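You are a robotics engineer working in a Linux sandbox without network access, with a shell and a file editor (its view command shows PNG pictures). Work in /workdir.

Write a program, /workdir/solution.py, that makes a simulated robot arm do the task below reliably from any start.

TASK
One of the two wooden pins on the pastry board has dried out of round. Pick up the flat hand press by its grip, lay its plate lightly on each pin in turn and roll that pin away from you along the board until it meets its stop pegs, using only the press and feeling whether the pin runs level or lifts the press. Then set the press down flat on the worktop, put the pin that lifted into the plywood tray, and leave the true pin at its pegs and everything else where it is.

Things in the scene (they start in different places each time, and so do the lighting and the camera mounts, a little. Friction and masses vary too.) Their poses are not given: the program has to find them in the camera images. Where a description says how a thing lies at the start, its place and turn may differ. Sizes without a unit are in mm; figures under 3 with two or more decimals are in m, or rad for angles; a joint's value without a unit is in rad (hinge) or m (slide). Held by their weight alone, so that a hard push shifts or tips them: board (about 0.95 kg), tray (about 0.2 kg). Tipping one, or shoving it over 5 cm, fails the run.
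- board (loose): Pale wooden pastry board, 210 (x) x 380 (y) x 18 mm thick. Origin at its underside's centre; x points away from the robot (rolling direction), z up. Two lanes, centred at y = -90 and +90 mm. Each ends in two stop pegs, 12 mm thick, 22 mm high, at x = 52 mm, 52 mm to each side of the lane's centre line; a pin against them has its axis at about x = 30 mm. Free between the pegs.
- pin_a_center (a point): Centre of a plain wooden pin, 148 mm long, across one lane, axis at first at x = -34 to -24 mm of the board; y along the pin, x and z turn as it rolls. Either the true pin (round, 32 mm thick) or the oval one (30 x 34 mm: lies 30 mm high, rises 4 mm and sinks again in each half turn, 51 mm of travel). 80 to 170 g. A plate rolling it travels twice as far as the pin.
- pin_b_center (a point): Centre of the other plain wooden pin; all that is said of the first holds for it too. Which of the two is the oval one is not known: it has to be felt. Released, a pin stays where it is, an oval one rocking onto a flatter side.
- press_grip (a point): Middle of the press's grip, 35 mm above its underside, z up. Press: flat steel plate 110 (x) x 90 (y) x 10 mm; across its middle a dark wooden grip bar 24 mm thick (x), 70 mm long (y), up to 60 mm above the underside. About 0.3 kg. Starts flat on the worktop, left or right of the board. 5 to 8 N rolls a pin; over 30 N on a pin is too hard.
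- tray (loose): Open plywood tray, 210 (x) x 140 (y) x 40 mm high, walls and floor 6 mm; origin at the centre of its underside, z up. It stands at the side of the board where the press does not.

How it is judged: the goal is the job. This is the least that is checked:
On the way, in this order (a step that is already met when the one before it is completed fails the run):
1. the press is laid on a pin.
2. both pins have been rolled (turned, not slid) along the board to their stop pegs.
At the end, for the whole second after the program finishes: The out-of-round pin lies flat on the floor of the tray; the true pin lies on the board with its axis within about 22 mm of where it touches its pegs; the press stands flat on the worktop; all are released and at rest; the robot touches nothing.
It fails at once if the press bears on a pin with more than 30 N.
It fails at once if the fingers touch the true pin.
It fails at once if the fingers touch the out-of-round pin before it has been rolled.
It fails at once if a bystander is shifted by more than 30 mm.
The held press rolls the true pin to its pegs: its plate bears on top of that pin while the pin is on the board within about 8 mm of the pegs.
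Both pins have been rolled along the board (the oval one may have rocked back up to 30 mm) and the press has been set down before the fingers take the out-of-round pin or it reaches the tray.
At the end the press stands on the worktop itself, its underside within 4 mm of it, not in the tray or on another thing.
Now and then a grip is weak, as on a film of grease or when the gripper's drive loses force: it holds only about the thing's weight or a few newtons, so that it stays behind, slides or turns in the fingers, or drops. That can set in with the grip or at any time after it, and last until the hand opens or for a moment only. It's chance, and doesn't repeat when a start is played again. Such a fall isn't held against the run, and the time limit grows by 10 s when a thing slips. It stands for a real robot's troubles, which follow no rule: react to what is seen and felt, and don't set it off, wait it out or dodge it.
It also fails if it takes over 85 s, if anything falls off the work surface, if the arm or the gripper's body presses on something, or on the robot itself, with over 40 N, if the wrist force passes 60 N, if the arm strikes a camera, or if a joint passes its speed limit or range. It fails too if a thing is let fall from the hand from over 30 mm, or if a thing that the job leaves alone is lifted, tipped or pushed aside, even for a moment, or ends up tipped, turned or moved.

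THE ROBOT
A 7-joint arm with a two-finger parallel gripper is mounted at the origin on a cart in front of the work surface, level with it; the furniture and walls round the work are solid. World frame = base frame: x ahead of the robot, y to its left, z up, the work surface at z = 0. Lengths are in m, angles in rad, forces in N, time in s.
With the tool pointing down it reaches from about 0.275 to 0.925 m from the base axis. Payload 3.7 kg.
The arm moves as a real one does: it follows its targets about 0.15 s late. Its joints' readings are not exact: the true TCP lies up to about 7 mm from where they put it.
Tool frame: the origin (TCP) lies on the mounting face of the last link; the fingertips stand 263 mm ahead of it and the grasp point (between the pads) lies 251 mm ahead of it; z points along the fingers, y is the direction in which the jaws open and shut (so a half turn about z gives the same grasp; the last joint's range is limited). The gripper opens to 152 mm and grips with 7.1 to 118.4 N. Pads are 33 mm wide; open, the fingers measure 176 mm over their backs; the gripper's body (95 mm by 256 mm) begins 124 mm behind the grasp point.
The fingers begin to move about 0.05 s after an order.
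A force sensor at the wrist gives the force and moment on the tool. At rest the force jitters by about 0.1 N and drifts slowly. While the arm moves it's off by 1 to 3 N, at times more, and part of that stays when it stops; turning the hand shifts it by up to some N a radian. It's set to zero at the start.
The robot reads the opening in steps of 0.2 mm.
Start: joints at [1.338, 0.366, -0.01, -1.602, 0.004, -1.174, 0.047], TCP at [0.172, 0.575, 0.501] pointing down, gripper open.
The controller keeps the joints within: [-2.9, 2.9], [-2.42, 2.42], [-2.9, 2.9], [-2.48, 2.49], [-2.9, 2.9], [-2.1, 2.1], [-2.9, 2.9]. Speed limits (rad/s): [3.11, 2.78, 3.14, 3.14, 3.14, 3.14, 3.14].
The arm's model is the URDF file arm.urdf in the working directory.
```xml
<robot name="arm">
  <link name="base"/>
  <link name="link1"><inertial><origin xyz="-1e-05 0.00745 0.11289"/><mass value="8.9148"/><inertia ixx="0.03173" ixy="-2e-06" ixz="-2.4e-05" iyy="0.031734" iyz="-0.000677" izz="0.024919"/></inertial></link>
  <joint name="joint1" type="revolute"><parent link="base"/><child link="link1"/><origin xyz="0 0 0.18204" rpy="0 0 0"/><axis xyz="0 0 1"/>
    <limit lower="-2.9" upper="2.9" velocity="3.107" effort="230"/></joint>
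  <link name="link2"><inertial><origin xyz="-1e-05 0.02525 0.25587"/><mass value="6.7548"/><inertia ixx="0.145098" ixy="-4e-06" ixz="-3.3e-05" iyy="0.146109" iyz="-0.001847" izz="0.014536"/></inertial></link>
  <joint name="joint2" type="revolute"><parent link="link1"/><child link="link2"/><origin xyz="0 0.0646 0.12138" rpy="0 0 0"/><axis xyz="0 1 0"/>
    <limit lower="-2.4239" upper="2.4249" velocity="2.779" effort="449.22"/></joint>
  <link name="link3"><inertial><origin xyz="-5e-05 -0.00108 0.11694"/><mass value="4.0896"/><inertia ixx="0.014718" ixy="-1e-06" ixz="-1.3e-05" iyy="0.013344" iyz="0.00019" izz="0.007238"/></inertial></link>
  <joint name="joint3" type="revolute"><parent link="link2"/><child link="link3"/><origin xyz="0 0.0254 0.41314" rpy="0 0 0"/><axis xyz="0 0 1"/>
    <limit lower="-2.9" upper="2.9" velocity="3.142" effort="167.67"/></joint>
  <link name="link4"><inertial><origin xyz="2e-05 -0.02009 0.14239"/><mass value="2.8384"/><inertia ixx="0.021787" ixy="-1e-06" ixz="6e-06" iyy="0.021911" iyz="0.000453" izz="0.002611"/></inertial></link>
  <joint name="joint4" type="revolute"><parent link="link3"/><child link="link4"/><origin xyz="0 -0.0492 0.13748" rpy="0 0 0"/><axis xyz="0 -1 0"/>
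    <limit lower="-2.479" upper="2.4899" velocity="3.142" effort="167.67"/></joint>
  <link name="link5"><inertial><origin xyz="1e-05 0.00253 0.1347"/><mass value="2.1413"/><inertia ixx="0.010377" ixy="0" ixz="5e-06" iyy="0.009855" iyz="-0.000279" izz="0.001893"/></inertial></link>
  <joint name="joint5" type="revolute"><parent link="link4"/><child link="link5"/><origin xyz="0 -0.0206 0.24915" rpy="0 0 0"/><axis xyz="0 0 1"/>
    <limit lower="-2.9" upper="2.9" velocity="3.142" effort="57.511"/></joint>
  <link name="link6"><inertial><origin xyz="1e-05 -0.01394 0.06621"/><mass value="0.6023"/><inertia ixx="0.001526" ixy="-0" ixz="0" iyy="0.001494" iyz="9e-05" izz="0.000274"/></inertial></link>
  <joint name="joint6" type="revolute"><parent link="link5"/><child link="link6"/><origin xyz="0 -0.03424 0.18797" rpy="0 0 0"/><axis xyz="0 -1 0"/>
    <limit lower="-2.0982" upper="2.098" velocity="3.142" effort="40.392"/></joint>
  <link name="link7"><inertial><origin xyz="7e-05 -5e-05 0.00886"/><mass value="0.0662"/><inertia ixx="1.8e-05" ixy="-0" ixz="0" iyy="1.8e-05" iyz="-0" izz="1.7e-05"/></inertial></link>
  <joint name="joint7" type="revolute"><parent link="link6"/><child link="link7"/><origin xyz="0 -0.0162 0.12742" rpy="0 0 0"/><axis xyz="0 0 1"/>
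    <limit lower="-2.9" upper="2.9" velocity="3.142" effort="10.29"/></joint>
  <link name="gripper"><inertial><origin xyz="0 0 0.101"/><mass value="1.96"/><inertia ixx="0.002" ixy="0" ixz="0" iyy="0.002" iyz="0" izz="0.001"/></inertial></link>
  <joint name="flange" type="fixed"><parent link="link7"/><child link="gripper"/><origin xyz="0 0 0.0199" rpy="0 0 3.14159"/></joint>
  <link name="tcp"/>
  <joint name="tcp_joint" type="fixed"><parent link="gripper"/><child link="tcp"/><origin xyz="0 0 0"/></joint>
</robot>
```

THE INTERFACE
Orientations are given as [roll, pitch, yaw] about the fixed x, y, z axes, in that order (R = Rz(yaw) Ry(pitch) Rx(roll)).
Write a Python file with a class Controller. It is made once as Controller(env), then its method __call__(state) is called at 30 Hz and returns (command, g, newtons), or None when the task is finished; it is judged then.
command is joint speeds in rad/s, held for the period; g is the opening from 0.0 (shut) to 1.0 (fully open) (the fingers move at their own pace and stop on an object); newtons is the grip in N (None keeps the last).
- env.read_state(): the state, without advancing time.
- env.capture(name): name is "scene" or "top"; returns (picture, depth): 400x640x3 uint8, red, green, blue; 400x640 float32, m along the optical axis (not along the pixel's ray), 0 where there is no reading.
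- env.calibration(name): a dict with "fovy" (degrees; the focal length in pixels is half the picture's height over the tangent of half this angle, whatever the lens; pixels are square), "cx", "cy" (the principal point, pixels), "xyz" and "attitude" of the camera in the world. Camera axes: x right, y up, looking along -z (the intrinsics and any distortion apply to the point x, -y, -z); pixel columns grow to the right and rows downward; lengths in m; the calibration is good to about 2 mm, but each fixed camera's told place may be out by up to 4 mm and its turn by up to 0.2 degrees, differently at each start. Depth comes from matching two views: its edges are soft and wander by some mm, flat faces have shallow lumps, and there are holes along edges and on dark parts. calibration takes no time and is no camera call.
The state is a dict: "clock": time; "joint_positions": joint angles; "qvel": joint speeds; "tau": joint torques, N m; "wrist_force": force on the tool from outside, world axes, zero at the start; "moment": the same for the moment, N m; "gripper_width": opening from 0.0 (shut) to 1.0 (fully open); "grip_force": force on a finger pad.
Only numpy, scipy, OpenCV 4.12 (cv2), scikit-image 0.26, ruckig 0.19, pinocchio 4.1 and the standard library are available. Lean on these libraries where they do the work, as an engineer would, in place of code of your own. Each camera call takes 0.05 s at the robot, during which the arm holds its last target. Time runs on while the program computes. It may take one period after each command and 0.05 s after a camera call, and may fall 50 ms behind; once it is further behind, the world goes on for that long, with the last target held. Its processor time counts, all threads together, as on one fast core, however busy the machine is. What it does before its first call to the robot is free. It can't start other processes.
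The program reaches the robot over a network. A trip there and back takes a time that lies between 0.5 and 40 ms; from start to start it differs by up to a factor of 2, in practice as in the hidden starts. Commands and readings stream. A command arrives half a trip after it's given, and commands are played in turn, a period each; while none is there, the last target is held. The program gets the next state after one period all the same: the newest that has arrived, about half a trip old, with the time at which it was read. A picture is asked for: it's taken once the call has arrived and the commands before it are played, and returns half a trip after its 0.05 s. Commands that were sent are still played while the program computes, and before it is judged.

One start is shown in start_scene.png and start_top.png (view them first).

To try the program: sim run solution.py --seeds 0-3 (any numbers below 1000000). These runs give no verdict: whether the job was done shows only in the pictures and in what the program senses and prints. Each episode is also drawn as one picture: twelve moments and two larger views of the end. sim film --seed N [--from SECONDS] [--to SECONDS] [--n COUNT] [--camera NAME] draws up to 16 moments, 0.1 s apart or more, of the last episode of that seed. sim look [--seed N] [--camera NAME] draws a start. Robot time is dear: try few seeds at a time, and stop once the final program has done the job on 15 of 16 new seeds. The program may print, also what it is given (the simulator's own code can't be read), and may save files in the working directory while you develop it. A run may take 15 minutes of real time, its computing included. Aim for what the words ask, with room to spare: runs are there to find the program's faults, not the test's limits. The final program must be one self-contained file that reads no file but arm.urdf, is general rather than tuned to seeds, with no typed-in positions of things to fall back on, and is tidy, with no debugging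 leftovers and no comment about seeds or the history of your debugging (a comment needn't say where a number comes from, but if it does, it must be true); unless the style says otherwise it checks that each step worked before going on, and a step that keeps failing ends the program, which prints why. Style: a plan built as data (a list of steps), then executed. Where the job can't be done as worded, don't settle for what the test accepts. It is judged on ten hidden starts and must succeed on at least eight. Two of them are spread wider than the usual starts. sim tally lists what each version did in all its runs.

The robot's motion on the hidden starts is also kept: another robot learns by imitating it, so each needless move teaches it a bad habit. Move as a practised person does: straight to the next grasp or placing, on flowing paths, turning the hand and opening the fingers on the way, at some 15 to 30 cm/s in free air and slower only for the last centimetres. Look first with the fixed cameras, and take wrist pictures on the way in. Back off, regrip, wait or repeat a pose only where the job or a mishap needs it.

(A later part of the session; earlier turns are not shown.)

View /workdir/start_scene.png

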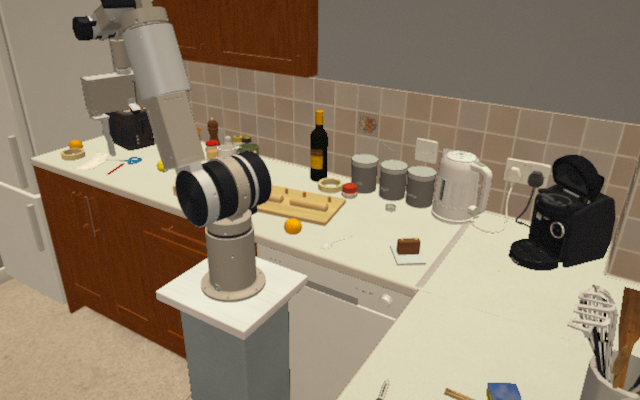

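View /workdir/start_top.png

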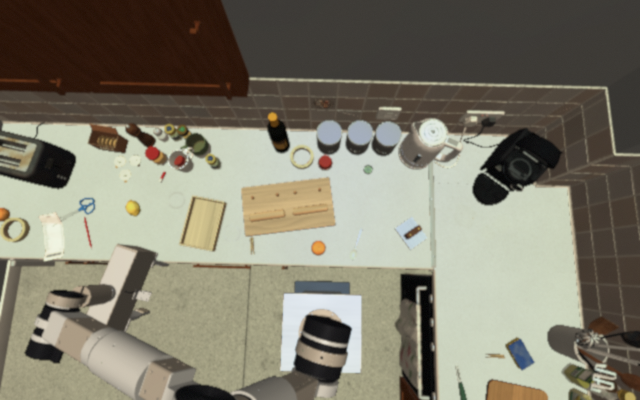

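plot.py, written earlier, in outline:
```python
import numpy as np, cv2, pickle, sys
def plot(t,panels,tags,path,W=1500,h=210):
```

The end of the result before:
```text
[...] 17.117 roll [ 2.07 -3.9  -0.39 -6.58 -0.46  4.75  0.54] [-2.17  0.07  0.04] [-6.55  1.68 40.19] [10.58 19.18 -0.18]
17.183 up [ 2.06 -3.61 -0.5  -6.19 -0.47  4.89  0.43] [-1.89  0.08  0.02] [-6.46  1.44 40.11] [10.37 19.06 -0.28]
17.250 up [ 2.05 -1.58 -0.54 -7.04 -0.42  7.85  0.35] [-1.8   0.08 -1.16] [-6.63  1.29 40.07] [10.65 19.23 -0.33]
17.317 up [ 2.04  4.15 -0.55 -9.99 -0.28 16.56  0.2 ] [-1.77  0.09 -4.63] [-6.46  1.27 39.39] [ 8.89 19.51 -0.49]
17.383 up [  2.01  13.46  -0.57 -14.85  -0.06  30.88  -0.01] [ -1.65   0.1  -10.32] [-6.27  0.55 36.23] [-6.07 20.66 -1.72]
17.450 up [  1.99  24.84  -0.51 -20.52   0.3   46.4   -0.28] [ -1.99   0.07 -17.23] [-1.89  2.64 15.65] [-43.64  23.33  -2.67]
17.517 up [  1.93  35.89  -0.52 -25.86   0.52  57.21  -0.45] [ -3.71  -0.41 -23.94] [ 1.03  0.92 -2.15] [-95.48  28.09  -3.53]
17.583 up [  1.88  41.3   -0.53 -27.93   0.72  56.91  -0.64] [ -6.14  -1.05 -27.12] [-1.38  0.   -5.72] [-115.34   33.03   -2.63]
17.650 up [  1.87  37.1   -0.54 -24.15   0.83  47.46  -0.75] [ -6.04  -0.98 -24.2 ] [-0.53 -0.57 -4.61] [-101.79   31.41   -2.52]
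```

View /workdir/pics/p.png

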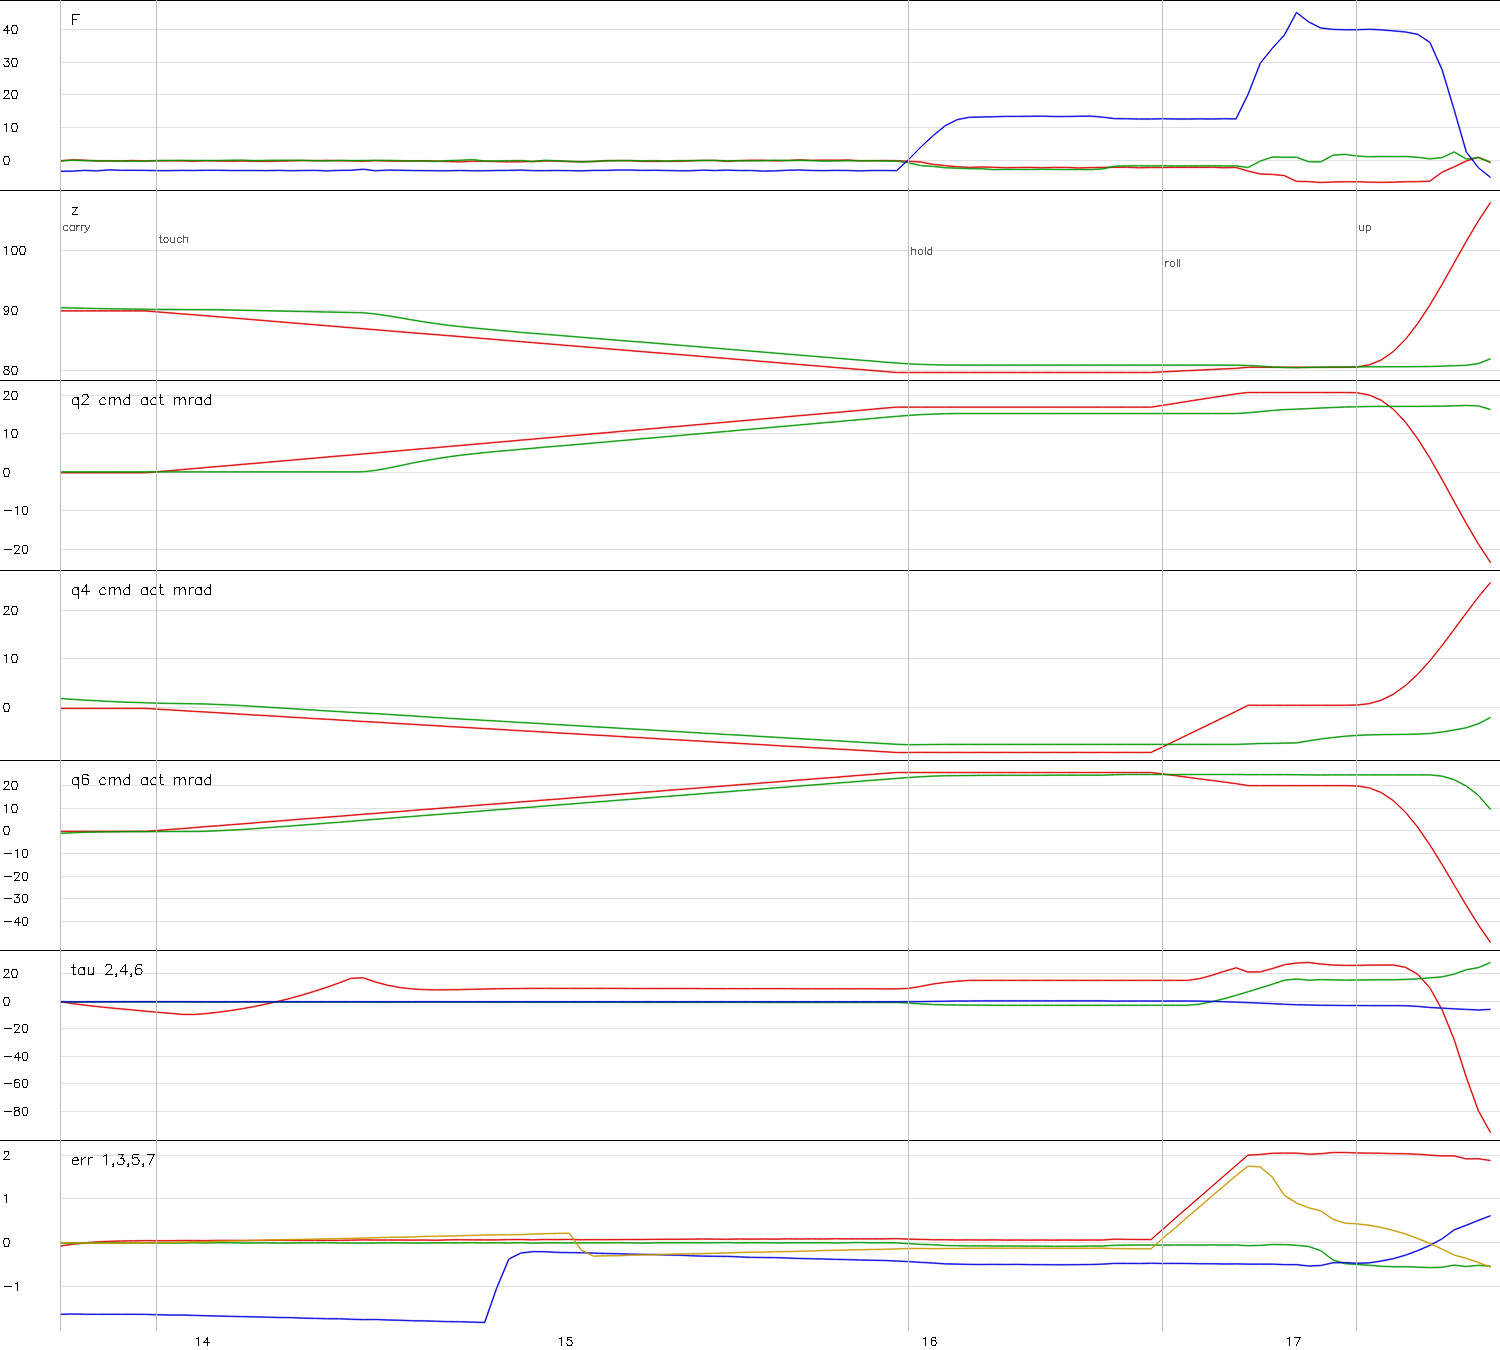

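```bash
cd /workdir; cat > ident.py <<'E'
from plot import *
import pinocchio as pin
from scipy.signal import lfilter
np.set_printoptions(linewidth=200,suppress=True,precision=3)
L=load('data/log_516_6.pkl',0.7)
m=pin.buildModelFromUrdf('arm.urdf');d=m.createData()
t=L['clock'];q=L['joint_positions'];v=L['qvel'];print(np.unique(np.diff(t).round(4),return_counts=True))
G=np.array([pin.computeGeneralizedGravity(m,d,x).copy() for x in q])
tf=np.arange(t[0],t[-1],1/600)
def target(j,delay,T,order):
    x=np.interp(tf-delay-1/30,t,L['qc'][:,j]);a=np.exp(-1/600/T)
    for _ in range(order):x=lfilter([1-a],[1,-a],x-x[0])+x[0]
    return np.interp(t,tf,x),np.interp(t,tf,np.gradient(x,tf))
for j in (0,1,3,5):
    res=[]
    for order in(1,2):
      for delay in np.arange(0,.16,.008):
        for T in(.002,.01,.02,.03,.04,.05,.07,.1):
            x,xv=target(j,delay,T,order);e=x-q[:,j]
            A=np.c_[np.diff(e),np.diff(v[:,j]),np.diff(xv),(e[1:]+e[:-1])/2/30*(abs(e[1:])<.004)*(L['wrist_force'][1:,2]<3)]
            y=np.diff(L['tau'][:,j]-G[:,j]);c=np.linalg.lstsq(A,y,rcond=None)[0]
            res.append((np.std(A@c-y),order,delay,T,c))
    res.sort(key=lambda r:r[0]);print(j+1,np.std(y))
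    for r in res[:3]:print('   ',np.round(r[:4],3),r[4])
J=[];f=m.getFrameId('tcp')
ex=np.array([pin.computeFrameJacobian(m,d,x,f,pin.LOCAL_WORLD_ALIGNED).T@np.r_[F,M] for x,F,M in zip(q,L['wrist_force'],L['moment'])])
fr=L['tau']-G+ex
for j in range(7):
    k=abs(v[:,j])>.015
    if k.sum()>10:print(j+1,np.linalg.lstsq(np.c_[np.sign(v[k,j]),v[k,j],np.ones(k.sum())],fr[k,j],rcond=None)[0])
plot(t,[('fr2',fr[:,1]),('v2',v[:,1]),('fr4',fr[:,3]),('v4',v[:,3]),('fr1',fr[:,0]),('v1',v[:,0])],L['tag'],'pics/p.png')
E
python3 ident.py
```

View /workdir/pics/p.png

```text
(array([0.033, 0.033]), array([597, 298]))
1 0.9782650422001963
    [0.602 1.    0.008 0.1  ] [1303.337 -110.342   41.625 5224.574]
    [0.603 1.    0.    0.1  ] [1294.158 -109.802   31.576 4279.194]
    [0.606 1.    0.016 0.1  ] [1331.404 -111.482   51.45  4638.222]
2 4.198515869387316
    [1.963 2.    0.032 0.07 ] [ 5235.267  -234.25    242.951 12896.83 ]
    [1.978 2.    0.04  0.07 ] [ 5218.865  -241.519   291.626 11957.743]
    [1.983 1.    0.072 0.1  ] [ 5147.471  -241.167   245.668 12378.284]
4 1.5102220929884502
    [0.804 2.    0.08  0.05 ] [1860.822  -49.087   99.96  8087.776]
    [0.806 2.    0.088 0.05 ] [1871.055  -47.932  107.699 8137.952]
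    [0.812 1.    0.112 0.07 ] [1843.31   -48.154   99.808 7497.265]
6 0.27231658303932244
    [0.128 2.    0.072 0.05 ] [ 498.261  -10.53    11.855 1359.486]
    [0.129 2.    0.08  0.05 ] [ 508.954  -10.324   15.338 1410.08 ]
    [0.13  1.    0.104 0.07 ] [ 503.95   -10.653   12.477 1596.67 ]
1 [17.152 13.013  0.   ]
2 [35.61  26.738  0.124]
4 [12.656  8.837  0.044]
6 [2.431 1.056 0.026]
7 [ 0.776  0.243 -0.001]
```

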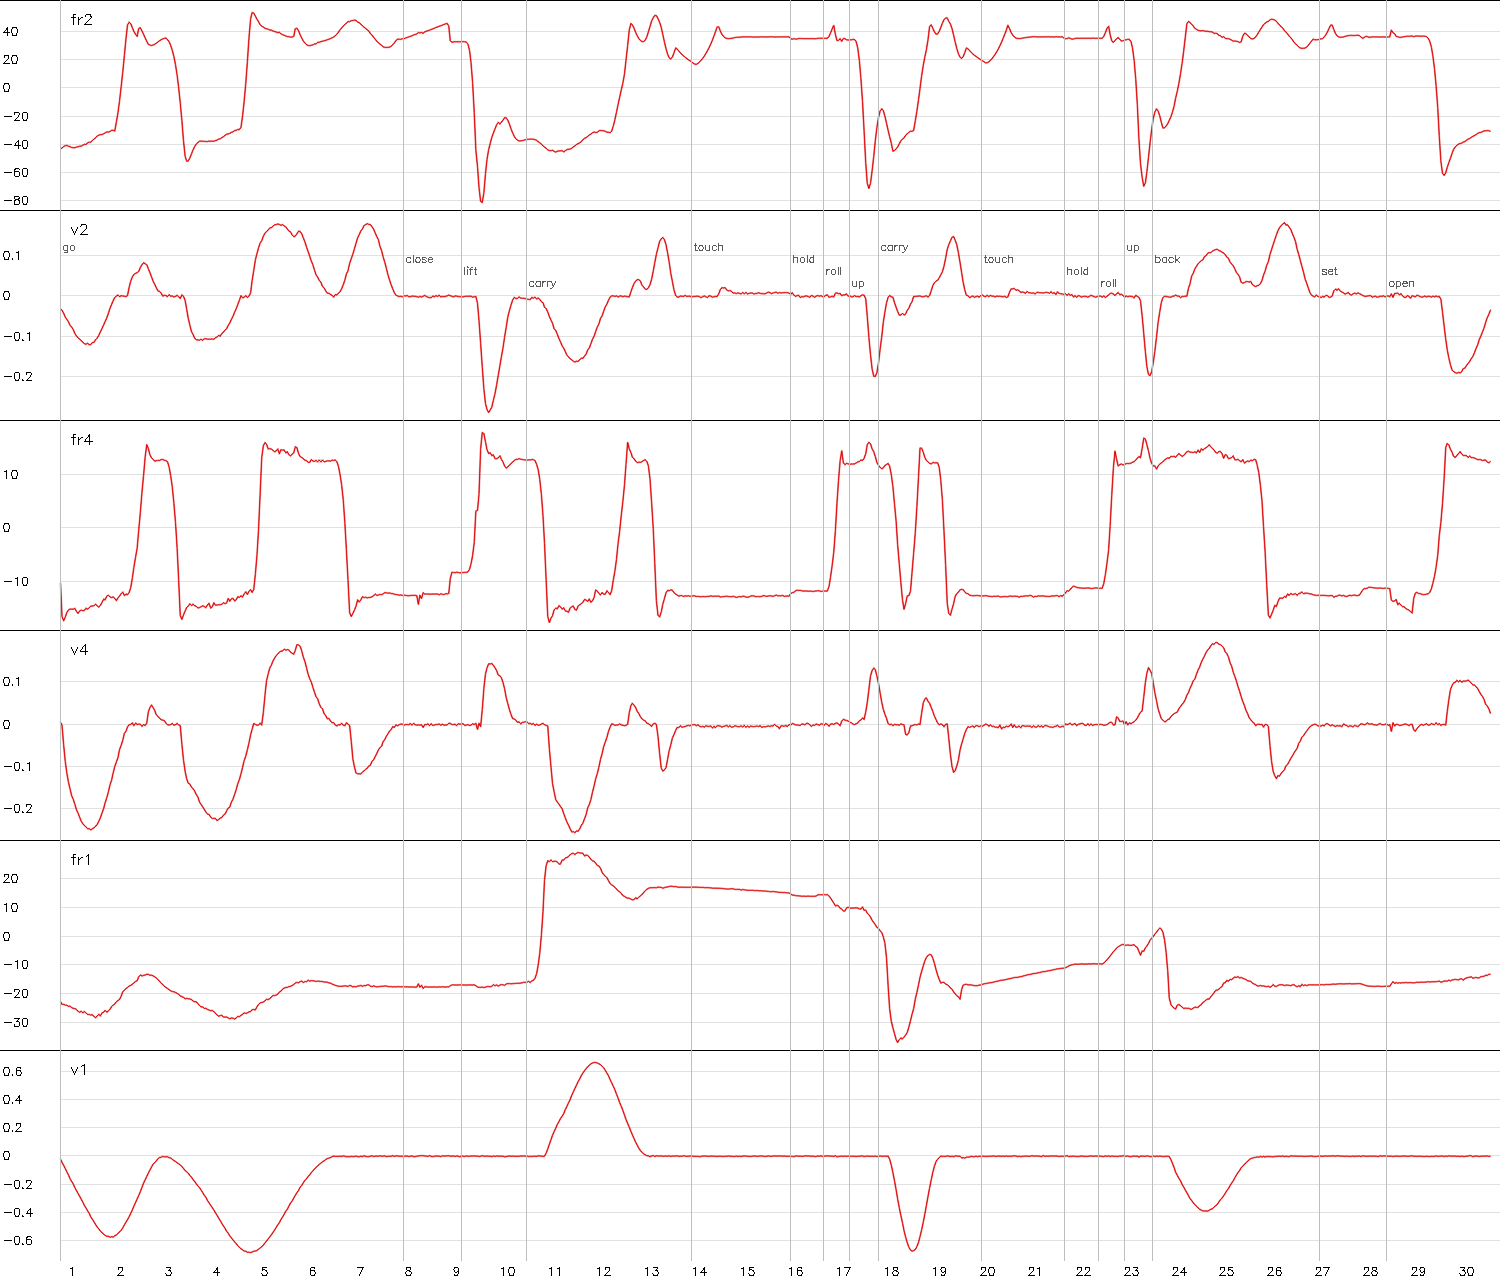

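```bash
cd /workdir; cat > ident2.py <<'E'
from plot import *
import pinocchio as pin
from scipy.signal import lfilter
from scipy.optimize import least_squares
from scipy.interpolate import CubicHermiteSpline
np.set_printoptions(linewidth=200,suppress=True,precision=4)
L=load('data/log_516_6.pkl',0)
m=pin.buildModelFromUrdf('arm.urdf');d=m.createData()
t=L['clock'];q=L['joint_positions'];v=L['qvel'];t[0]=t[1]-1/30
G=np.array([pin.computeGeneralizedGravity(m,d,x).copy() for x in q])
h=1/240;tf=np.arange(t[0],t[-1],h)
Fz=np.interp(tf,t,L['wrist_force'][:,2])
P=[]
for j,x0 in((1,[.04,.05,5500,500,0,11000,35,.01]),(3,[.04,.05,2000,200,0,4000,12,.01]),(5,[.04,.05,500,50,0,1000,2.4,.01]),(0,[.04,.05,2500,250,0,5000,17,.01])):
    qf=CubicHermiteSpline(t,q[:,j],v[:,j])(tf);y=L['tau'][:,j]-G[:,j]
    def model(p):
        delay,T,Kp,Kd,Kff,Ki,cl,leak=p
        x=np.interp(tf-delay-1/30,t,L['qc'][:,j]);a=np.exp(-h/T)
        x=lfilter([1-a],[1,-a],x-x[0])+x[0];e=x-qf;xv=np.gradient(x,h)
        I=np.zeros(len(tf));s=0
        for i,(ee,ff) in enumerate(zip((e*h*Ki).tolist(),Fz.tolist())):
            if ff<3:s=min(cl,max(-cl,s+ee-leak*h*s))
            I[i]=s
        return np.interp(t,tf,Kp*e+Kff*xv+I)-Kd*v[:,j],np.interp(t,tf,I)
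    r=least_squares(lambda p:model(p)[0]-y,x0,x_scale=np.array(x0)+[0,0,0,0,x0[3],0,0,.1],loss='soft_l1',f_scale=x0[6]/20,diff_step=1e-3)
    print(j+1,r.x,np.std(r.fun));P.append((f'j{j+1} meas, model, I',np.c_[y,np.array(model(r.x)).T]))
plot(t,P,L['tag'],'pics/p.png',h=300)
E
python3 ident2.py
```

View /workdir/pics/p.png

```text
2 [    0.0708     0.0011   208.5517   198.4044   207.088  31796.0696    36.47       0.573 ] 7.7335053703937255
4 [    0.0708     0.0002   209.7633    30.8981    19.2304 17260.5985    12.163     -0.878 ] 3.766560922542255
6 [   0.0708    0.      224.5523   21.2214   -2.6504 2122.3701    2.4214   -0.2252] 0.5545216546479137
1 [    0.0375     0.0001   264.0751    70.8403    47.0018 15847.2016    17.1575    -0.0072] 1.2803623787402119
numpy/lib/_function_base_impl.py:1305: RuntimeWarning: invalid value encountered in subtract
  out[tuple(slice1)] = (f[tuple(slice4)] - f[tuple(slice2)]) / (2. * ax_dx)
numpy/lib/_function_base_impl.py:1305: RuntimeWarning: overflow encountered in divide
  out[tuple(slice1)] = (f[tuple(slice4)] - f[tuple(slice2)]) / (2. * ax_dx)
numpy/lib/_function_base_impl.py:1334: RuntimeWarning: invalid value encountered in scalar subtract
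  out[tuple(slice1)] = (f[tuple(slice2)] - f[tuple(slice3)]) / dx_n
/workdir/ident2.py:21: RuntimeWarning: overflow encountered in multiply
  for i,(ee,ff) in enumerate(zip((e*h*Ki).tolist(),Fz.tolist())):
/workdir/ident2.py:24: RuntimeWarning: overflow encountered in multiply
  return np.interp(t,tf,Kp*e+Kff*xv+I)-Kd*v[:,j],np.interp(t,tf,I)
scipy/optimize/_lsq/least_squares.py:235: RuntimeWarning: overflow encountered in square
  z = (f / f_scale) ** 2
/workdir/ident2.py:24: RuntimeWarning: overflow encountered in add
  return np.interp(t,tf,Kp*e+Kff*xv+I)-Kd*v[:,j],np.interp(t,tf,I)
/workdir/ident2.py:24: RuntimeWarning: invalid value encountered in add
  return np.interp(t,tf,Kp*e+Kff*xv+I)-Kd*v[:,j],np.interp(t,tf,I)
```

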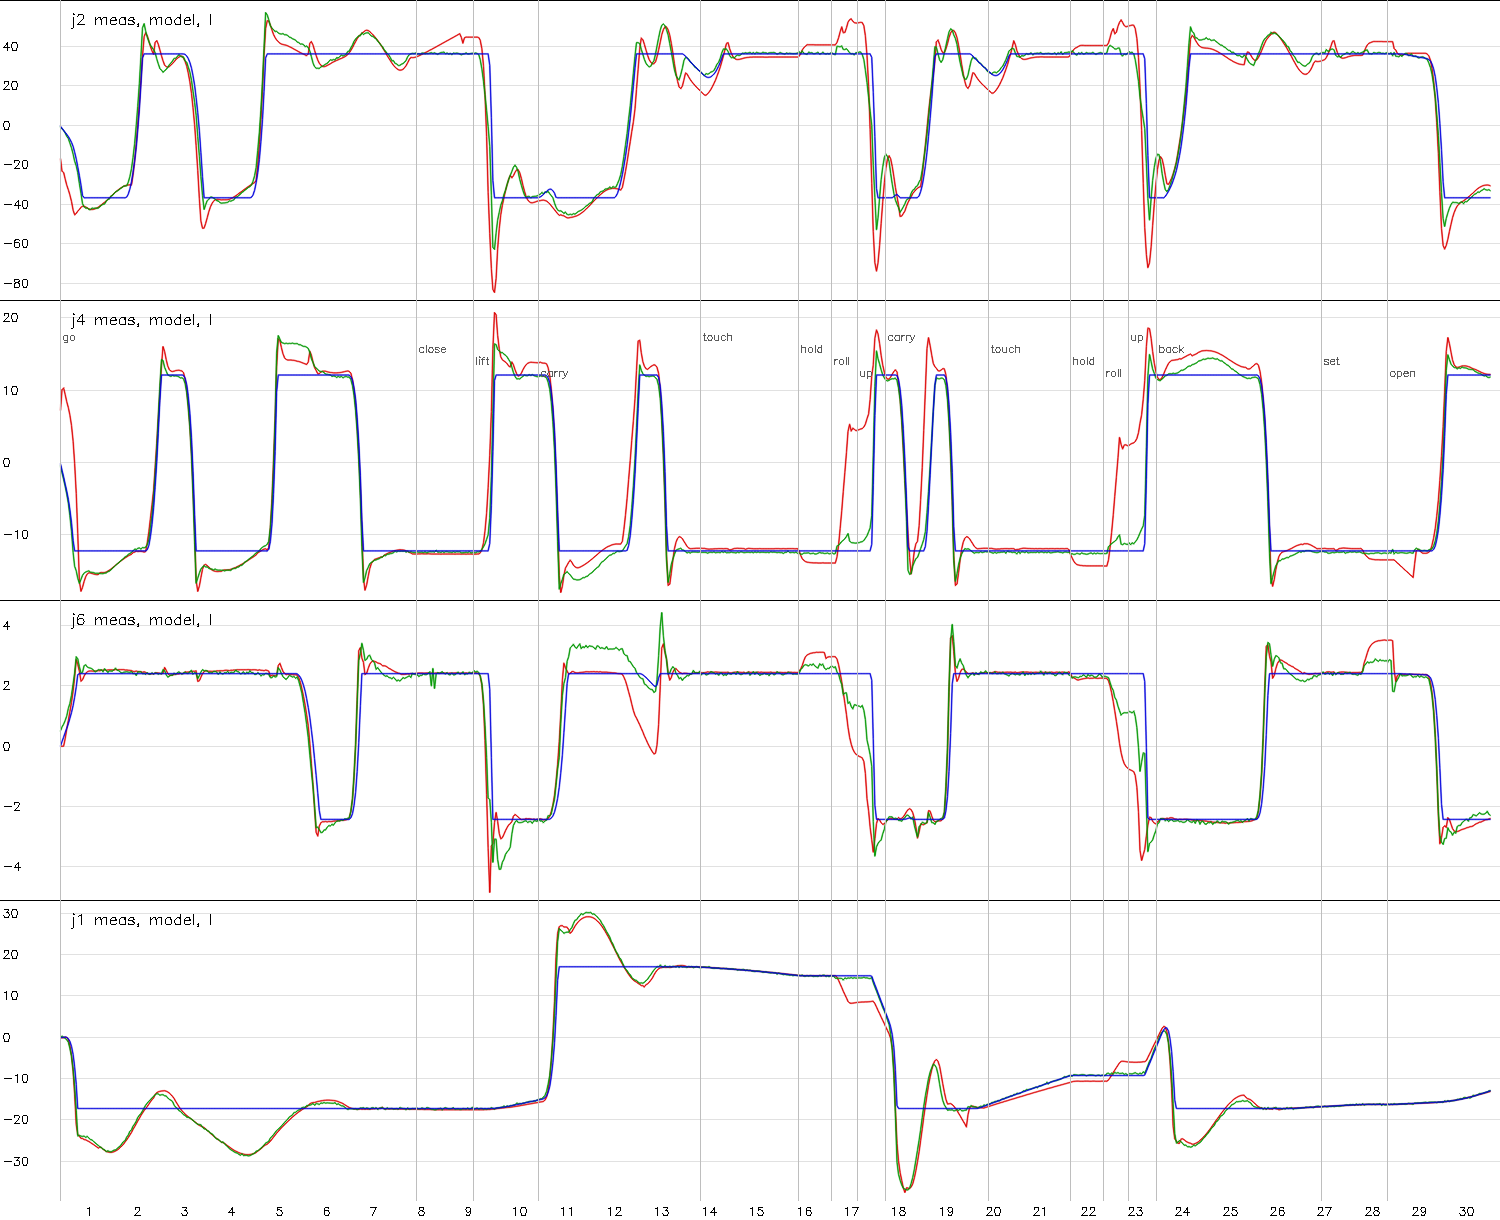

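```bash
cd /workdir; cat > solution.py <<'E'
"""Roll two pins with a hand press, feel which one is out of round and put that one in the tray."""
import os
from collections import Counter, deque
from dataclasses import dataclass

import cv2
import numpy as np
import pinocchio
from ruckig import InputParameter, Ruckig, Trajectory
from scipy.optimize import least_squares
from scipy.spatial.transform import Rotation
from scipy.special import ndtr

DT = 1 / 30

# The robot. A hand pose is (x, y, z, yaw): the grasp point and the heading of the jaws.
GRASP_POINT = 0.251
FINGERTIP = 0.012
FULL_OPENING = 0.152
BODY_ABOVE = 0.124
BODY_HALF = (0.128, 0.0475)
WRIST_RANGE = 2.75
JOINT_SPEED = 2.2
SERVO_DELAY_TICKS = 4
SERVO_LAG = 0.09

# The things. A shape is a list of boxes (x, y, size x, size y, added height), outline first.
BOARD_TOP = 0.018
LANES = (-0.09, 0.09)
PIN_START = -0.029
PIN_STOP = 0.030
PIN_RADIUS = 0.016
OVAL_RISE = 0.004
TRAY_FLOOR = 0.006
PIN = [(0, 0, 0.028, 0.148, 0.028)]
BOARD = [(0, 0, 0.21, 0.38, BOARD_TOP)] + [(PIN_START, y, *PIN[0][2:]) for y in LANES]
TRAY = ([(0, 0, 0.21, 0.14, TRAY_FLOOR)]
        + [(x, 0, 0.006, 0.14, 0.034) for x in (-0.102, 0.102)]
        + [(0, y, 0.198, 0.006, 0.034) for y in (-0.067, 0.067)])
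PRESS = [(0, 0, 0.11, 0.09, 0.01), (0, 0, 0.024, 0.07, 0.05)]

# The height map.
CELL = 0.005
MAP_LOW = np.array([0.24, -0.75])
MAP_HIGH = np.array([0.86, 0.75])

# Handling.
CRUISE_SPEED = 0.28
TURN_SPEED = 1.6
PRESS_GRIP_HEIGHT = 0.031
PRESS_GRIP_FORCE = 12.0
PIN_GRIP_HEIGHT = BOARD_TOP + FINGERTIP + 0.0065
PIN_GRIP_FORCE = 25.0
ROLL_FORCE = 6.5
ROLL_SPEED = 0.028
GLIDE = np.array([0.013, -0.005])
STIFFNESS = 10e3


class Mishap(Exception):
    """A step did not work."""


def heading(yaw):
    return np.array([np.cos(yaw), np.sin(yaw)])


def to_local(xy, pose):
    """World points in the frame of a planar pose (x, y, yaw)."""
    c, s = heading(pose[2])
    return (xy - pose[:2]) @ np.array([[c, -s], [s, c]])


def compose(pose, x, y, yaw=0.0):
    """The world pose of a planar pose that is given in the frame of another."""
    c, s = heading(pose[2])
    return pose + (c * x - s * y, s * x + c * y, yaw)


def hand_pose(planar, z):
    return np.array([planar[0], planar[1], z, planar[2]])


# ---------------------------------------------------------------- seeing

def look(env, frames=2):
    """Points over the work area from the top camera, levelled so that the worktop is at z = 0."""
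    cal = env.calibration("top")
    depths = np.array([env.capture("top")[1] for _ in range(frames)])
    depth = (depths.sum(0) / np.maximum((depths > 0).sum(0), 1)).astype(np.float32)
    window = np.ones((3, 3), np.uint8)
    spread = cv2.dilate(depth, window) - cv2.erode(np.where(depth > 0, depth, depth.max()), window)
    v, u = np.nonzero((depth > 0) & (spread < 0.08))
    focal = depth.shape[0] / 2 / np.tan(np.radians(cal["fovy"]) / 2)
    rays = np.c_[(u - cal["cx"]) / focal, (cal["cy"] - v) / focal, -np.ones(len(u))]
    rays = rays @ Rotation.from_euler("xyz", cal["attitude"]).as_matrix().T * depth[v, u, None]
    eye = np.asarray(cal["xyz"])
    points = eye + rays
    keep = np.all((points[:, :2] > MAP_LOW) & (points[:, :2] < MAP_HIGH), 1) & (points[:, 2] > -0.03)
    rays, z = rays[keep], points[keep, 2]
    basis = np.c_[points[keep, :2], np.ones(len(z))]
    plane = np.array([0, 0, np.median(z[z < 0.025])])
    for tolerance in (0.008, 0.005, 0.005):
        flat = np.flatnonzero(abs(z - basis @ plane) < tolerance)[::5]
        plane = np.linalg.lstsq(basis[flat], z[flat], rcond=None)[0]
    return eye + rays * (eye[2] / (eye[2] - basis @ plane))[:, None]


def height_map(points):
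    points = points[points[:, 2] < 0.35]
    shape = np.round((MAP_HIGH - MAP_LOW) / CELL).astype(int)
    cells = np.ravel_multi_index(((points[:, :2] - MAP_LOW) / CELL).astype(int).T, shape, mode="clip")
    total, count = (
        cv2.GaussianBlur(np.bincount(cells, w, shape.prod()).reshape(shape).astype(np.float32), (0, 0), 0.6)
        for w in (np.minimum(points[:, 2], 0.08), None))
    return total / (count + 1e-4)


def relief(shape, uv, blur=0.0035):
    """The height of a shape at local points, with edges as soft as the depth camera's."""
    def band(t, size):
        return ndtr((t + size / 2) / blur) - ndtr((t - size / 2) / blur)
    return sum(dz * band(uv[..., 0] - x, sx) * band(uv[..., 1] - y, sy) for x, y, sx, sy, dz in shape)


def within(shape, uv, margin):
    return np.all(abs(uv) < np.array(shape[0][2:4]) / 2 + margin, -1)


def match(heights, shape, yaws):
    """The planar pose at which a shape best explains the height map, and the share left unexplained."""
    n = int(np.hypot(*shape[0][2:4]) / 2 / CELL) + 4
    grid = np.stack(np.mgrid[-n:n + 1, -n:n + 1], -1) * CELL
    padded = np.pad(heights, n)
    found = []
    for yaw in yaws:
        uv = to_local(grid, np.array([0, 0, yaw]))
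        mask = within(shape, uv, 0.012).astype(np.float32)
        template = relief(shape, uv, 0.005).astype(np.float32) * mask
        cost = cv2.matchTemplate(padded, template, cv2.TM_SQDIFF, mask=mask) / (template ** 2).sum()
        cell = np.unravel_index(cost.argmin(), cost.shape)
        found.append((np.r_[MAP_LOW + (np.array(cell) + 0.5) * CELL, yaw], cost[cell]))
    return min(found, key=lambda item: item[1])


def refine(points, shape, pose, base=0.0):
    """Least-squares fit of a shape that stands at height base to the points round it."""
    near = points[within(shape, to_local(points[:, :2], pose), 0.015) & (points[:, 2] < 0.09)]
    return least_squares(lambda p: base + relief(shape, to_local(near[:, :2], p)) - near[:, 2], pose,
                         loss="soft_l1", f_scale=0.004, x_scale=[1, 1, 8], xtol=1e-4, ftol=1e-4).x


def find(name, points, heights, shape, yaws_deg, worst):
    pose, cost = match(heights, shape, np.radians(yaws_deg))
    if cost > worst:
        raise Mishap(f"the {name} is not to be seen")
    return refine(points, shape, pose)


def find_pin(points, board, lane):
    """The pose of a lane's pin in the board's frame, or None if too little of it is in view."""
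    local = np.c_[to_local(points[:, :2], board), points[:, 2]]
    top = local[(abs(local[:, 0]) < 0.105) & (abs(local[:, 1] - lane) < 0.08)
                & (abs(local[:, 2] - BOARD_TOP - 0.03) < 0.01)]
    if len(top) < 50:
        return None
    return refine(local, PIN, np.array([np.median(top[:, 0]), lane, 0.0]), BOARD_TOP)


def highest(points, pose, half):
    """The height of the tallest thing in a rectangle centred on a hand pose."""
    inside = np.all(abs(to_local(points[:, :2], pose[[0, 1, 3]])) < half, 1)
    return points[inside, 2].max(initial=0.0)


# ---------------------------------------------------------------- moving

class Arm:
    """Kinematics of the grasp point, with the hand pointing down and the third joint left alone."""
    JOINTS = [0, 1, 3, 4, 5, 6]

    def __init__(self):
        here = os.path.join(os.path.dirname(os.path.abspath(globals().get("__file__", "."))), "arm.urdf")
        self.model = pinocchio.buildModelFromUrdf(here if os.path.exists(here) else "arm.urdf")
        tcp = self.model.frames[self.model.getFrameId("tcp")]
        placement = tcp.placement * pinocchio.SE3(np.eye(3), np.array([0, 0, GRASP_POINT]))
        self.frame = self.model.addFrame(
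            pinocchio.Frame("grasp", tcp.parentJoint, placement, pinocchio.FrameType.OP_FRAME))
        self.data = self.model.createData()

    def placement(self, q):
        pinocchio.framesForwardKinematics(self.model, self.data, q)
        return self.data.oMf[self.frame].copy()

    def pose(self, q):
        placement = self.placement(q)
        return np.r_[placement.translation, np.arctan2(placement.rotation[1, 1], placement.rotation[0, 1])]

    def solve(self, q, pose):
        c, s = heading(pose[3])
        rotation = np.array([[-s, c, 0], [c, s, 0], [0, 0, -1]])
        q = q.copy()
        for _ in range(2):
            now = self.placement(q)
            error = np.r_[pose[:3] - now.translation, pinocchio.log3(rotation @ now.rotation.T)]
            jacobian = pinocchio.computeFrameJacobian(
                self.model, self.data, q, self.frame, pinocchio.LOCAL_WORLD_ALIGNED)
            q[self.JOINTS] += np.linalg.solve(jacobian[:, self.JOINTS], error)
        return np.clip(q, self.model.lowerPositionLimit + 0.02, self.model.upperPositionLimit - 0.02)


def stroke(length, speed, end_speed=0.0, accel=0.8, brake=None):
    """The share of a jerk-limited move from rest that is done at each tick."""
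    if length < 1e-5:
        return np.ones(1)
    move = InputParameter(1)
    move.target_position, move.target_velocity = [length], [end_speed]
    move.max_velocity, move.max_acceleration, move.max_jerk = [speed], [accel], [5 * accel]
    move.min_acceleration = [-(brake or accel)]
    trajectory = Trajectory(1)
    Ruckig(1).calculate(move, trajectory)
    times = np.arange(trajectory.duration, 0, -DT)[::-1]
    return np.array([trajectory.at_time(t)[0][0] for t in times]) / length


def overlay(start, strokes):
    """Add up strokes, each (first tick, displacement at each tick), into one flowing path."""
    ticks = np.arange(max(first + len(offsets) for first, offsets in strokes))
    return start + sum(np.where((ticks >= first)[:, None], offsets[np.clip(ticks - first, 0, len(offsets) - 1)], 0)
                       for first, offsets in strokes)


def crossing(start, goal):
    """Level displacements from start to goal, bowed where the straight way is too near the base."""
    step = (goal - start) * (1, 1, 0, 1)
    share = stroke(max(np.hypot(*step[:2]), abs(step[3]) * CRUISE_SPEED / TURN_SPEED), CRUISE_SPEED)
    offsets = np.outer(share, step)
    radii = np.hypot(*(start + offsets)[:, :2].T)
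    nearest = (start + offsets[radii.argmin()])[:2]
    bow = max(0.0, min(0.4, radii[0], radii[-1]) - radii.min())
    offsets[:, :2] += np.outer(4 * share * (1 - share) * bow, nearest / radii.min())
    return offsets


UP = np.array([0, 0, 1.0, 0])


def transfer(start, goal, clear, end_speed=0.0):
    """Up, across and down in one flow; the hand moves sideways only above the height clear."""
    top = max(clear + 0.015, start[2], goal[2])
    rise = (top - start[2]) * stroke(top - start[2], CRUISE_SPEED)
    across = crossing(start, goal)
    sink = (top - goal[2]) * stroke(top - goal[2], 0.2, end_speed, brake=0.35)
    leave = np.searchsorted(rise, clear - start[2])
    left = np.hypot(*(across - across[-1])[:, :2].T) + 0.05 * abs(across[:, 3] - across[-1, 3])
    arrive = leave + np.argmax(left < 0.003)
    descend = max(arrive - np.searchsorted(sink, top - clear), len(rise), leave + len(across) - len(sink))
    return overlay(start, [(0, np.outer(rise, UP)), (leave, across), (descend, np.outer(sink, -UP))])


def oval_shape(travel):
    """The share of its full rise by which an oval pin lifts a plate that has travelled this far."""
    return (1 - np.cos(travel / PIN_RADIUS)) / 2


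class Surface:
    """Kalman filter for the height at which the plate touches a rolling pin: level + tilt + oval rise."""

    def __init__(self, level, rise, rise_doubt):
        self.mean = np.array([level, 0.0, rise])
        self.cov = np.diag(np.square([0.0003, 0.008, rise_doubt]))

    @staticmethod
    def basis(travel):
        return np.array([1.0, travel, oval_shape(travel)])

    def height(self, travel):
        return self.basis(travel) @ self.mean

    def update(self, travel, height):
        self.cov[0, 0] += 0.00004 ** 2
        basis = self.basis(travel)
        gain = self.cov @ basis / (basis @ self.cov @ basis + 0.0002 ** 2)
        self.mean += gain * (height - basis @ self.mean)
        self.cov -= np.outer(gain, basis @ self.cov)


# ---------------------------------------------------------------- the plan

@dataclass(frozen=True)
class Step:
    action: str
    args: tuple = ()


PLAN = [
    Step("survey"),
    Step("take_press"),
    Step("roll", (0,)),
    Step("roll", (1,)),
    Step("set_press_down"),
    Step("judge_pins"),
    Step("take_pin"),
    Step("lay_pin_in_tray"),
    Step("withdraw"),
]


class Controller:
    def __init__(self, env):
        cv2.setNumThreads(1)
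        self.env = env
        self.arm = Arm()
        self.state = env.read_state()
        self.joints = np.array(self.state["joint_positions"])
        self.target = self.arm.pose(self.joints)
        self.pose = self.target.copy()
        self.forces = deque(maxlen=30)
        self.opening, self.grip = FULL_OPENING, PRESS_GRIP_FORCE
        self.held_width = None
        self.rises = {}
        self.pin_level = None
        self.phase = ""
        self.run = self.execute(PLAN)

    def __call__(self, state):
        self.state = state
        self.pose = self.arm.pose(np.asarray(state["joint_positions"]))
        self.forces.append(np.asarray(state["wrist_force"]))
        if next(self.run, "finished") == "finished":
            return None
        speeds = (self.arm.solve(self.joints, self.target) - self.joints) / DT
        speeds /= max(1.0, abs(speeds).max() / JOINT_SPEED)
        self.joints += speeds * DT
        return speeds, self.opening / FULL_OPENING, self.grip

    def execute(self, plan):
        for step in plan:
            self.phase = step.action
            try:
                yield from getattr(self, step.action)(*step.args)
            except Mishap as mishap:
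                print(f"{self.state['clock']:.1f} s: {step.action} failed: {mishap}")
                self.phase = "failed"
                yield from self.wait(1.0)
                return

    # ------------------------------------------------------------ senses and primitives

    @property
    def width(self):
        return self.state["gripper_width"] * FULL_OPENING

    def mean_force(self, count, skip=0):
        return np.mean(list(self.forces)[-count - skip:len(self.forces) - skip], 0)

    def wait(self, seconds):
        for _ in range(round(seconds / DT)):
            yield

    def watch_grip(self):
        if self.held_width is not None and self.width < self.held_width - 0.008:
            self.held_width = None
            raise Mishap("the thing slipped out of the fingers")

    def follow(self, path):
        for pose in path:
            self.watch_grip()
            self.target = pose.copy()
            yield

    def clear_height(self, goal, half, hang):
        """How high the grasp point must be to cross to goal with a load of this footprint and hang."""
        poses = (self.target + crossing(self.target, goal))[::2]
        load = max(highest(self.obstacles, p, np.add(half, 0.012)) for p in poses) + hang
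        body = max(highest(self.obstacles, p, np.add(BODY_HALF, 0.015)) for p in poses) - BODY_ABOVE
        return max(load, body) + 0.008

    def wrist_angle(self, planar):
        """The last joint's angle with the hand at a planar pose."""
        swing = np.arctan2(planar[1], planar[0]) - np.arctan2(self.target[1], self.target[0])
        return self.joints[6] + swing - (planar[2] - self.target[3])

    def least_turning(self, first, second):
        """Of the half turns that two successive planar poses allow, those that turn the wrist least."""
        def cost(pair):
            angles = np.array([self.joints[6], *map(self.wrist_angle, pair)])
            yaws = [self.target[3], pair[0][2], pair[1][2]]
            return (abs(np.diff(yaws)) @ (1, 2)) + 100 * max(0, abs(angles[1:]).max() - WRIST_RANGE)
        turns = np.outer(np.arange(-2, 3), (0, 0, np.pi))
        return min(((first + a, second + b) for a in turns for b in turns), key=cost)

    def close_on(self, width, force):
        """Shut the fingers and check that they stop on something of the expected width."""
        self.opening, self.grip = 0.0, force
        widths = deque(maxlen=3)
        for tick in range(45):
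            yield
            widths.append(self.width)
            if tick > 5 and np.ptp(widths) < 0.0005:
                break
        if abs(self.width - width) > 0.006:
            raise Mishap(f"the fingers closed to {self.width * 1000:.0f} mm")
        self.held_width = self.width

    def release(self, opening):
        self.opening, self.held_width = opening, None
        yield from self.wait(0.2)

    def lower_until_touch(self, goal, clear):
        """Carry the load to a little above goal and lower it gently until it is borne."""
        speed = 0.008
        yield from self.follow(transfer(self.target, goal + 0.004 * UP, clear, speed))
        self.phase = "touch"
        while self.forces[-1][2] - self.mean_force(8, skip=2)[2] < 3.0:
            if self.pose[2] < goal[2] - 0.01:
                raise Mishap("nothing was felt underneath")
            yield from self.follow([self.target - speed * DT * UP])
        self.target[2] = max(self.target[2], self.pose[2] - 0.001)

    # ------------------------------------------------------------ steps

    def survey(self):
        points = look(self.env)
        heights = height_map(points)
        self.board = find("board", points, heights, BOARD, range(-42, 43, 6), 0.12)
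        self.tray = find("tray", points, heights, TRAY, range(-90, 90, 8), 0.5)
        self.press = find("press", points, heights, PRESS, range(-90, 90, 15), 0.2)
        lanes = sorted(LANES, key=lambda lane: np.linalg.norm((compose(self.board, 0, lane) - self.press)[:2]))
        self.pins = [find_pin(points, self.board, lane) for lane in lanes]
        if any(pin is None for pin in self.pins):
            raise Mishap("a pin is not to be seen")
        self.lanes = lanes
        hand = (np.hypot(*(points[:, :2] - self.pose[:2]).T) < 0.18) & (points[:, 2] > self.pose[2] - 0.05)
        keep = (points[:, 2] > 0.015) & (points[:, 2] < 0.36) & ~hand
        self.obstacles = points[keep & ~within(PRESS, to_local(points[:, :2], self.press), 0.005)]
        yield

    def take_press(self):
        grasp, rolling = self.least_turning(self.press, self.board)
        self.grasp, self.roll_yaw = hand_pose(grasp, PRESS_GRIP_HEIGHT), rolling[2]
        self.opening = 0.07
        clear = max(self.clear_height(self.grasp, (0.05, 0.02), FINGERTIP), 0.06 + FINGERTIP + 0.015)
        yield from self.follow(transfer(self.target, self.grasp, clear))
        yield from self.wait(0.1)
        self.phase = "close"
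        yield from self.close_on(0.024, PRESS_GRIP_FORCE)

    def roll(self, index):
        x, y, _ = self.pins[index]
        run = PIN_STOP - x
        ahead = np.r_[heading(self.board[2]), 0, 0]
        level = self.pin_level or BOARD_TOP + 0.031 + PRESS_GRIP_HEIGHT
        landing = hand_pose(compose(self.board, x - run / 2, self.lanes[index]), level)
        landing[3] = self.roll_yaw
        glide = GLIDE[0] * ahead + GLIDE[1] * UP
        gate = landing - glide * 0.8
        slope = 0.034 * ahead - 0.017 * UP
        clear = self.clear_height(gate - slope, (0.055, 0.045), PRESS_GRIP_HEIGHT)
        path = transfer(self.target, gate - slope, clear)
        swoop = np.outer(stroke(np.linalg.norm(slope), 0.08, np.linalg.norm(glide), 0.3, 0.08), slope)
        yield from self.follow(overlay(0, [(0, path), (len(path) - 7, swoop)]))

        self.phase = "glide"
        sent = deque([self.target - glide * DT * k for k in range(SERVO_DELAY_TICKS, 0, -1)])
        servo = sent[0] - glide * (SERVO_LAG + DT)

        def advance():
            sent.append(self.target.copy())
            servo[:] += (sent.popleft() - servo) * DT / (SERVO_LAG + DT)

        while True:
            advance()
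            unloaded = self.mean_force(8, skip=3)
            if self.forces[-1][2] - unloaded[2] > 2.0:
                break
            if self.pose[2] < level - 0.008:
                raise Mishap("the plate did not meet the pin")
            yield from self.follow([self.target + glide * DT])

        self.phase = "roll"
        origin, touched = servo.copy(), self.pose.copy()
        surface = Surface(servo[2] + (self.forces[-1][2] - unloaded[2]) / STIFFNESS, OVAL_RISE / 2, OVAL_RISE / 2)
        speed, trace = GLIDE[0], []
        while True:
            force = self.forces[-1] - unloaded
            travel = (self.pose - touched) @ ahead
            drag = -force @ ahead[:3]
            trace.append((travel, self.pose[2] + force[2] / 45e3, force[2], drag))
            surface.update((servo - origin) @ ahead, servo[2] + force[2] / STIFFNESS)
            if force[2] > 22 or travel > 2 * run + 0.012:
                break
            left = 2 * run - (self.target - origin) @ ahead
            speed = min(speed + 0.02 * DT, ROLL_SPEED, max(0.018, 1.2 * left))
            pose = self.target + speed * DT * ahead
            pose[2] = surface.height((pose - origin) @ ahead) - ROLL_FORCE / STIFFNESS
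            yield from self.follow([pose])
            advance()
        travel, height, load, drag = np.array(trace).T
        fit = np.linalg.lstsq(np.c_[np.ones(len(travel)), travel, oval_shape(travel)], height, rcond=None)[0]
        self.rises[index] = fit[2]
        self.pin_level = fit[0] + fit[2] / 2 - 0.001
        print(f"pin {index}: rise {fit[2] * 1000:.1f} mm", fit, run, load.min(), load.max(), surface.mean)

    def set_press_down(self):
        clear = self.clear_height(self.grasp, (0.055, 0.045), PRESS_GRIP_HEIGHT)
        yield from self.lower_until_touch(self.grasp, clear)
        yield from self.release(0.07)

    def judge_pins(self):
        self.oval = max(self.rises, key=self.rises.get)
        points = look(self.env, 1)
        self.pins = [find_pin(points, self.board, lane) for lane in self.lanes]
        print(self.pins)
        yield

    def take_pin(self):
        pin = self.pins[self.oval]
        if pin is None:
            pin = (PIN_STOP - 0.008, self.lanes[self.oval], 0)
        grasp, place = self.least_turning(compose(self.board, pin[0] - 0.003, pin[1]), compose(self.tray, 0, 0, np.pi / 2))
        self.place = hand_pose(place, PIN_GRIP_HEIGHT - BOARD_TOP + TRAY_FLOOR)
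        grasp = hand_pose(grasp, PIN_GRIP_HEIGHT)
        self.opening = 0.07
        clear = max(self.clear_height(grasp, (0.05, 0.02), FINGERTIP), 0.06 + FINGERTIP + 0.015)
        yield from self.follow(transfer(self.target, grasp, clear))
        yield from self.wait(0.1)
        self.phase = "close"
        yield from self.close_on(0.033, PIN_GRIP_FORCE)

    def lay_pin_in_tray(self):
        clear = self.clear_height(self.place, (0.03, 0.08), PIN_GRIP_HEIGHT - BOARD_TOP + 0.01)
        yield from self.lower_until_touch(self.place, clear)
        yield from self.release(0.06)

    def withdraw(self):
        yield from self.follow(self.target + np.outer(stroke(0.09, 0.2), 0.09 * UP))
        yield from self.wait(0.2)
E
cat > wrap.py <<'E'

import pickle as _pk
_Base=Controller
class _Env:
    def __init__(s,e): s.e=e; s.shots=[]
    def capture(s,n):
        r=s.e.capture(n); s.shots.append((n,s.e.calibration(n),r)); return r
    def __getattr__(s,k): return getattr(s.e,k)
class Controller(_Base):
    def __init__(s,env):
        s._log=[]; s._env=_Env(env); super().__init__(s._env)
        s._id='%04d'%(int(env.calibration('top')['xyz'][0]*1e7)%10000); print('LOG',s._id)
    def _save(s):
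        _pk.dump(s._log,open(f'data/log_{s._id}.pkl','wb')); _pk.dump(s._env.shots,open(f'data/shots_{s._id}.pkl','wb'))
    def __call__(s,st):
        try: r=super().__call__(st)
        except BaseException: s._save(); raise
        fr=s.run.gi_frame; names=[]; g=s.run
        while g is not None and hasattr(g,'gi_code'): names.append(g.gi_code.co_name); g=g.gi_yieldfrom
        names=[n for n in names if n not in('execute','follow','wait')]
        s._log.append(dict(st,x=s.pose[:3].copy(),p=s.target.copy(),qc=s.joints.copy(),tag=getattr(s,'phase',None) or (names[-1] if names else '')))
        if r is None: s._save()
        elif len(s._log)%30==0: _pk.dump(s._log,open(f'data/log_{s._id}.pkl','wb'))
        return r
E
cat solution.py wrap.py > dev.py; sim run dev.py --seeds 3
```

```text
seed 3: ran (37.46 s, 0.49 s of it while the program computed)
  peaks (forces smoothed over 0.04 s; joint_speed as a share of its limit): {'wrist_N': 14.87, 'joint_speed': 0.64}
  printed:
    LOG 9054
    pin 0: rise 0.1 mm [0.08208332 0.00176441 0.00011104] 0.05727538676751969 2.5206349458136734 9.239219037954536 [0.08185687 0.00140842 0.00012634]
    pin 1: rise 1.7 mm [0.08091249 0.01446262 0.00172825] 0.06020381126949739 -0.4281406899891711 16.178807911715037 [0.07983779 0.00597273 0.00133346]
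    [array([ 0.02978824, -0.09463929, -0.00565027]), array([ 0.01955644,  0.08918497, -0.02460505])]
seed 3 drawn, picture: /workdir/pics/film_10_3.png
1 run
```

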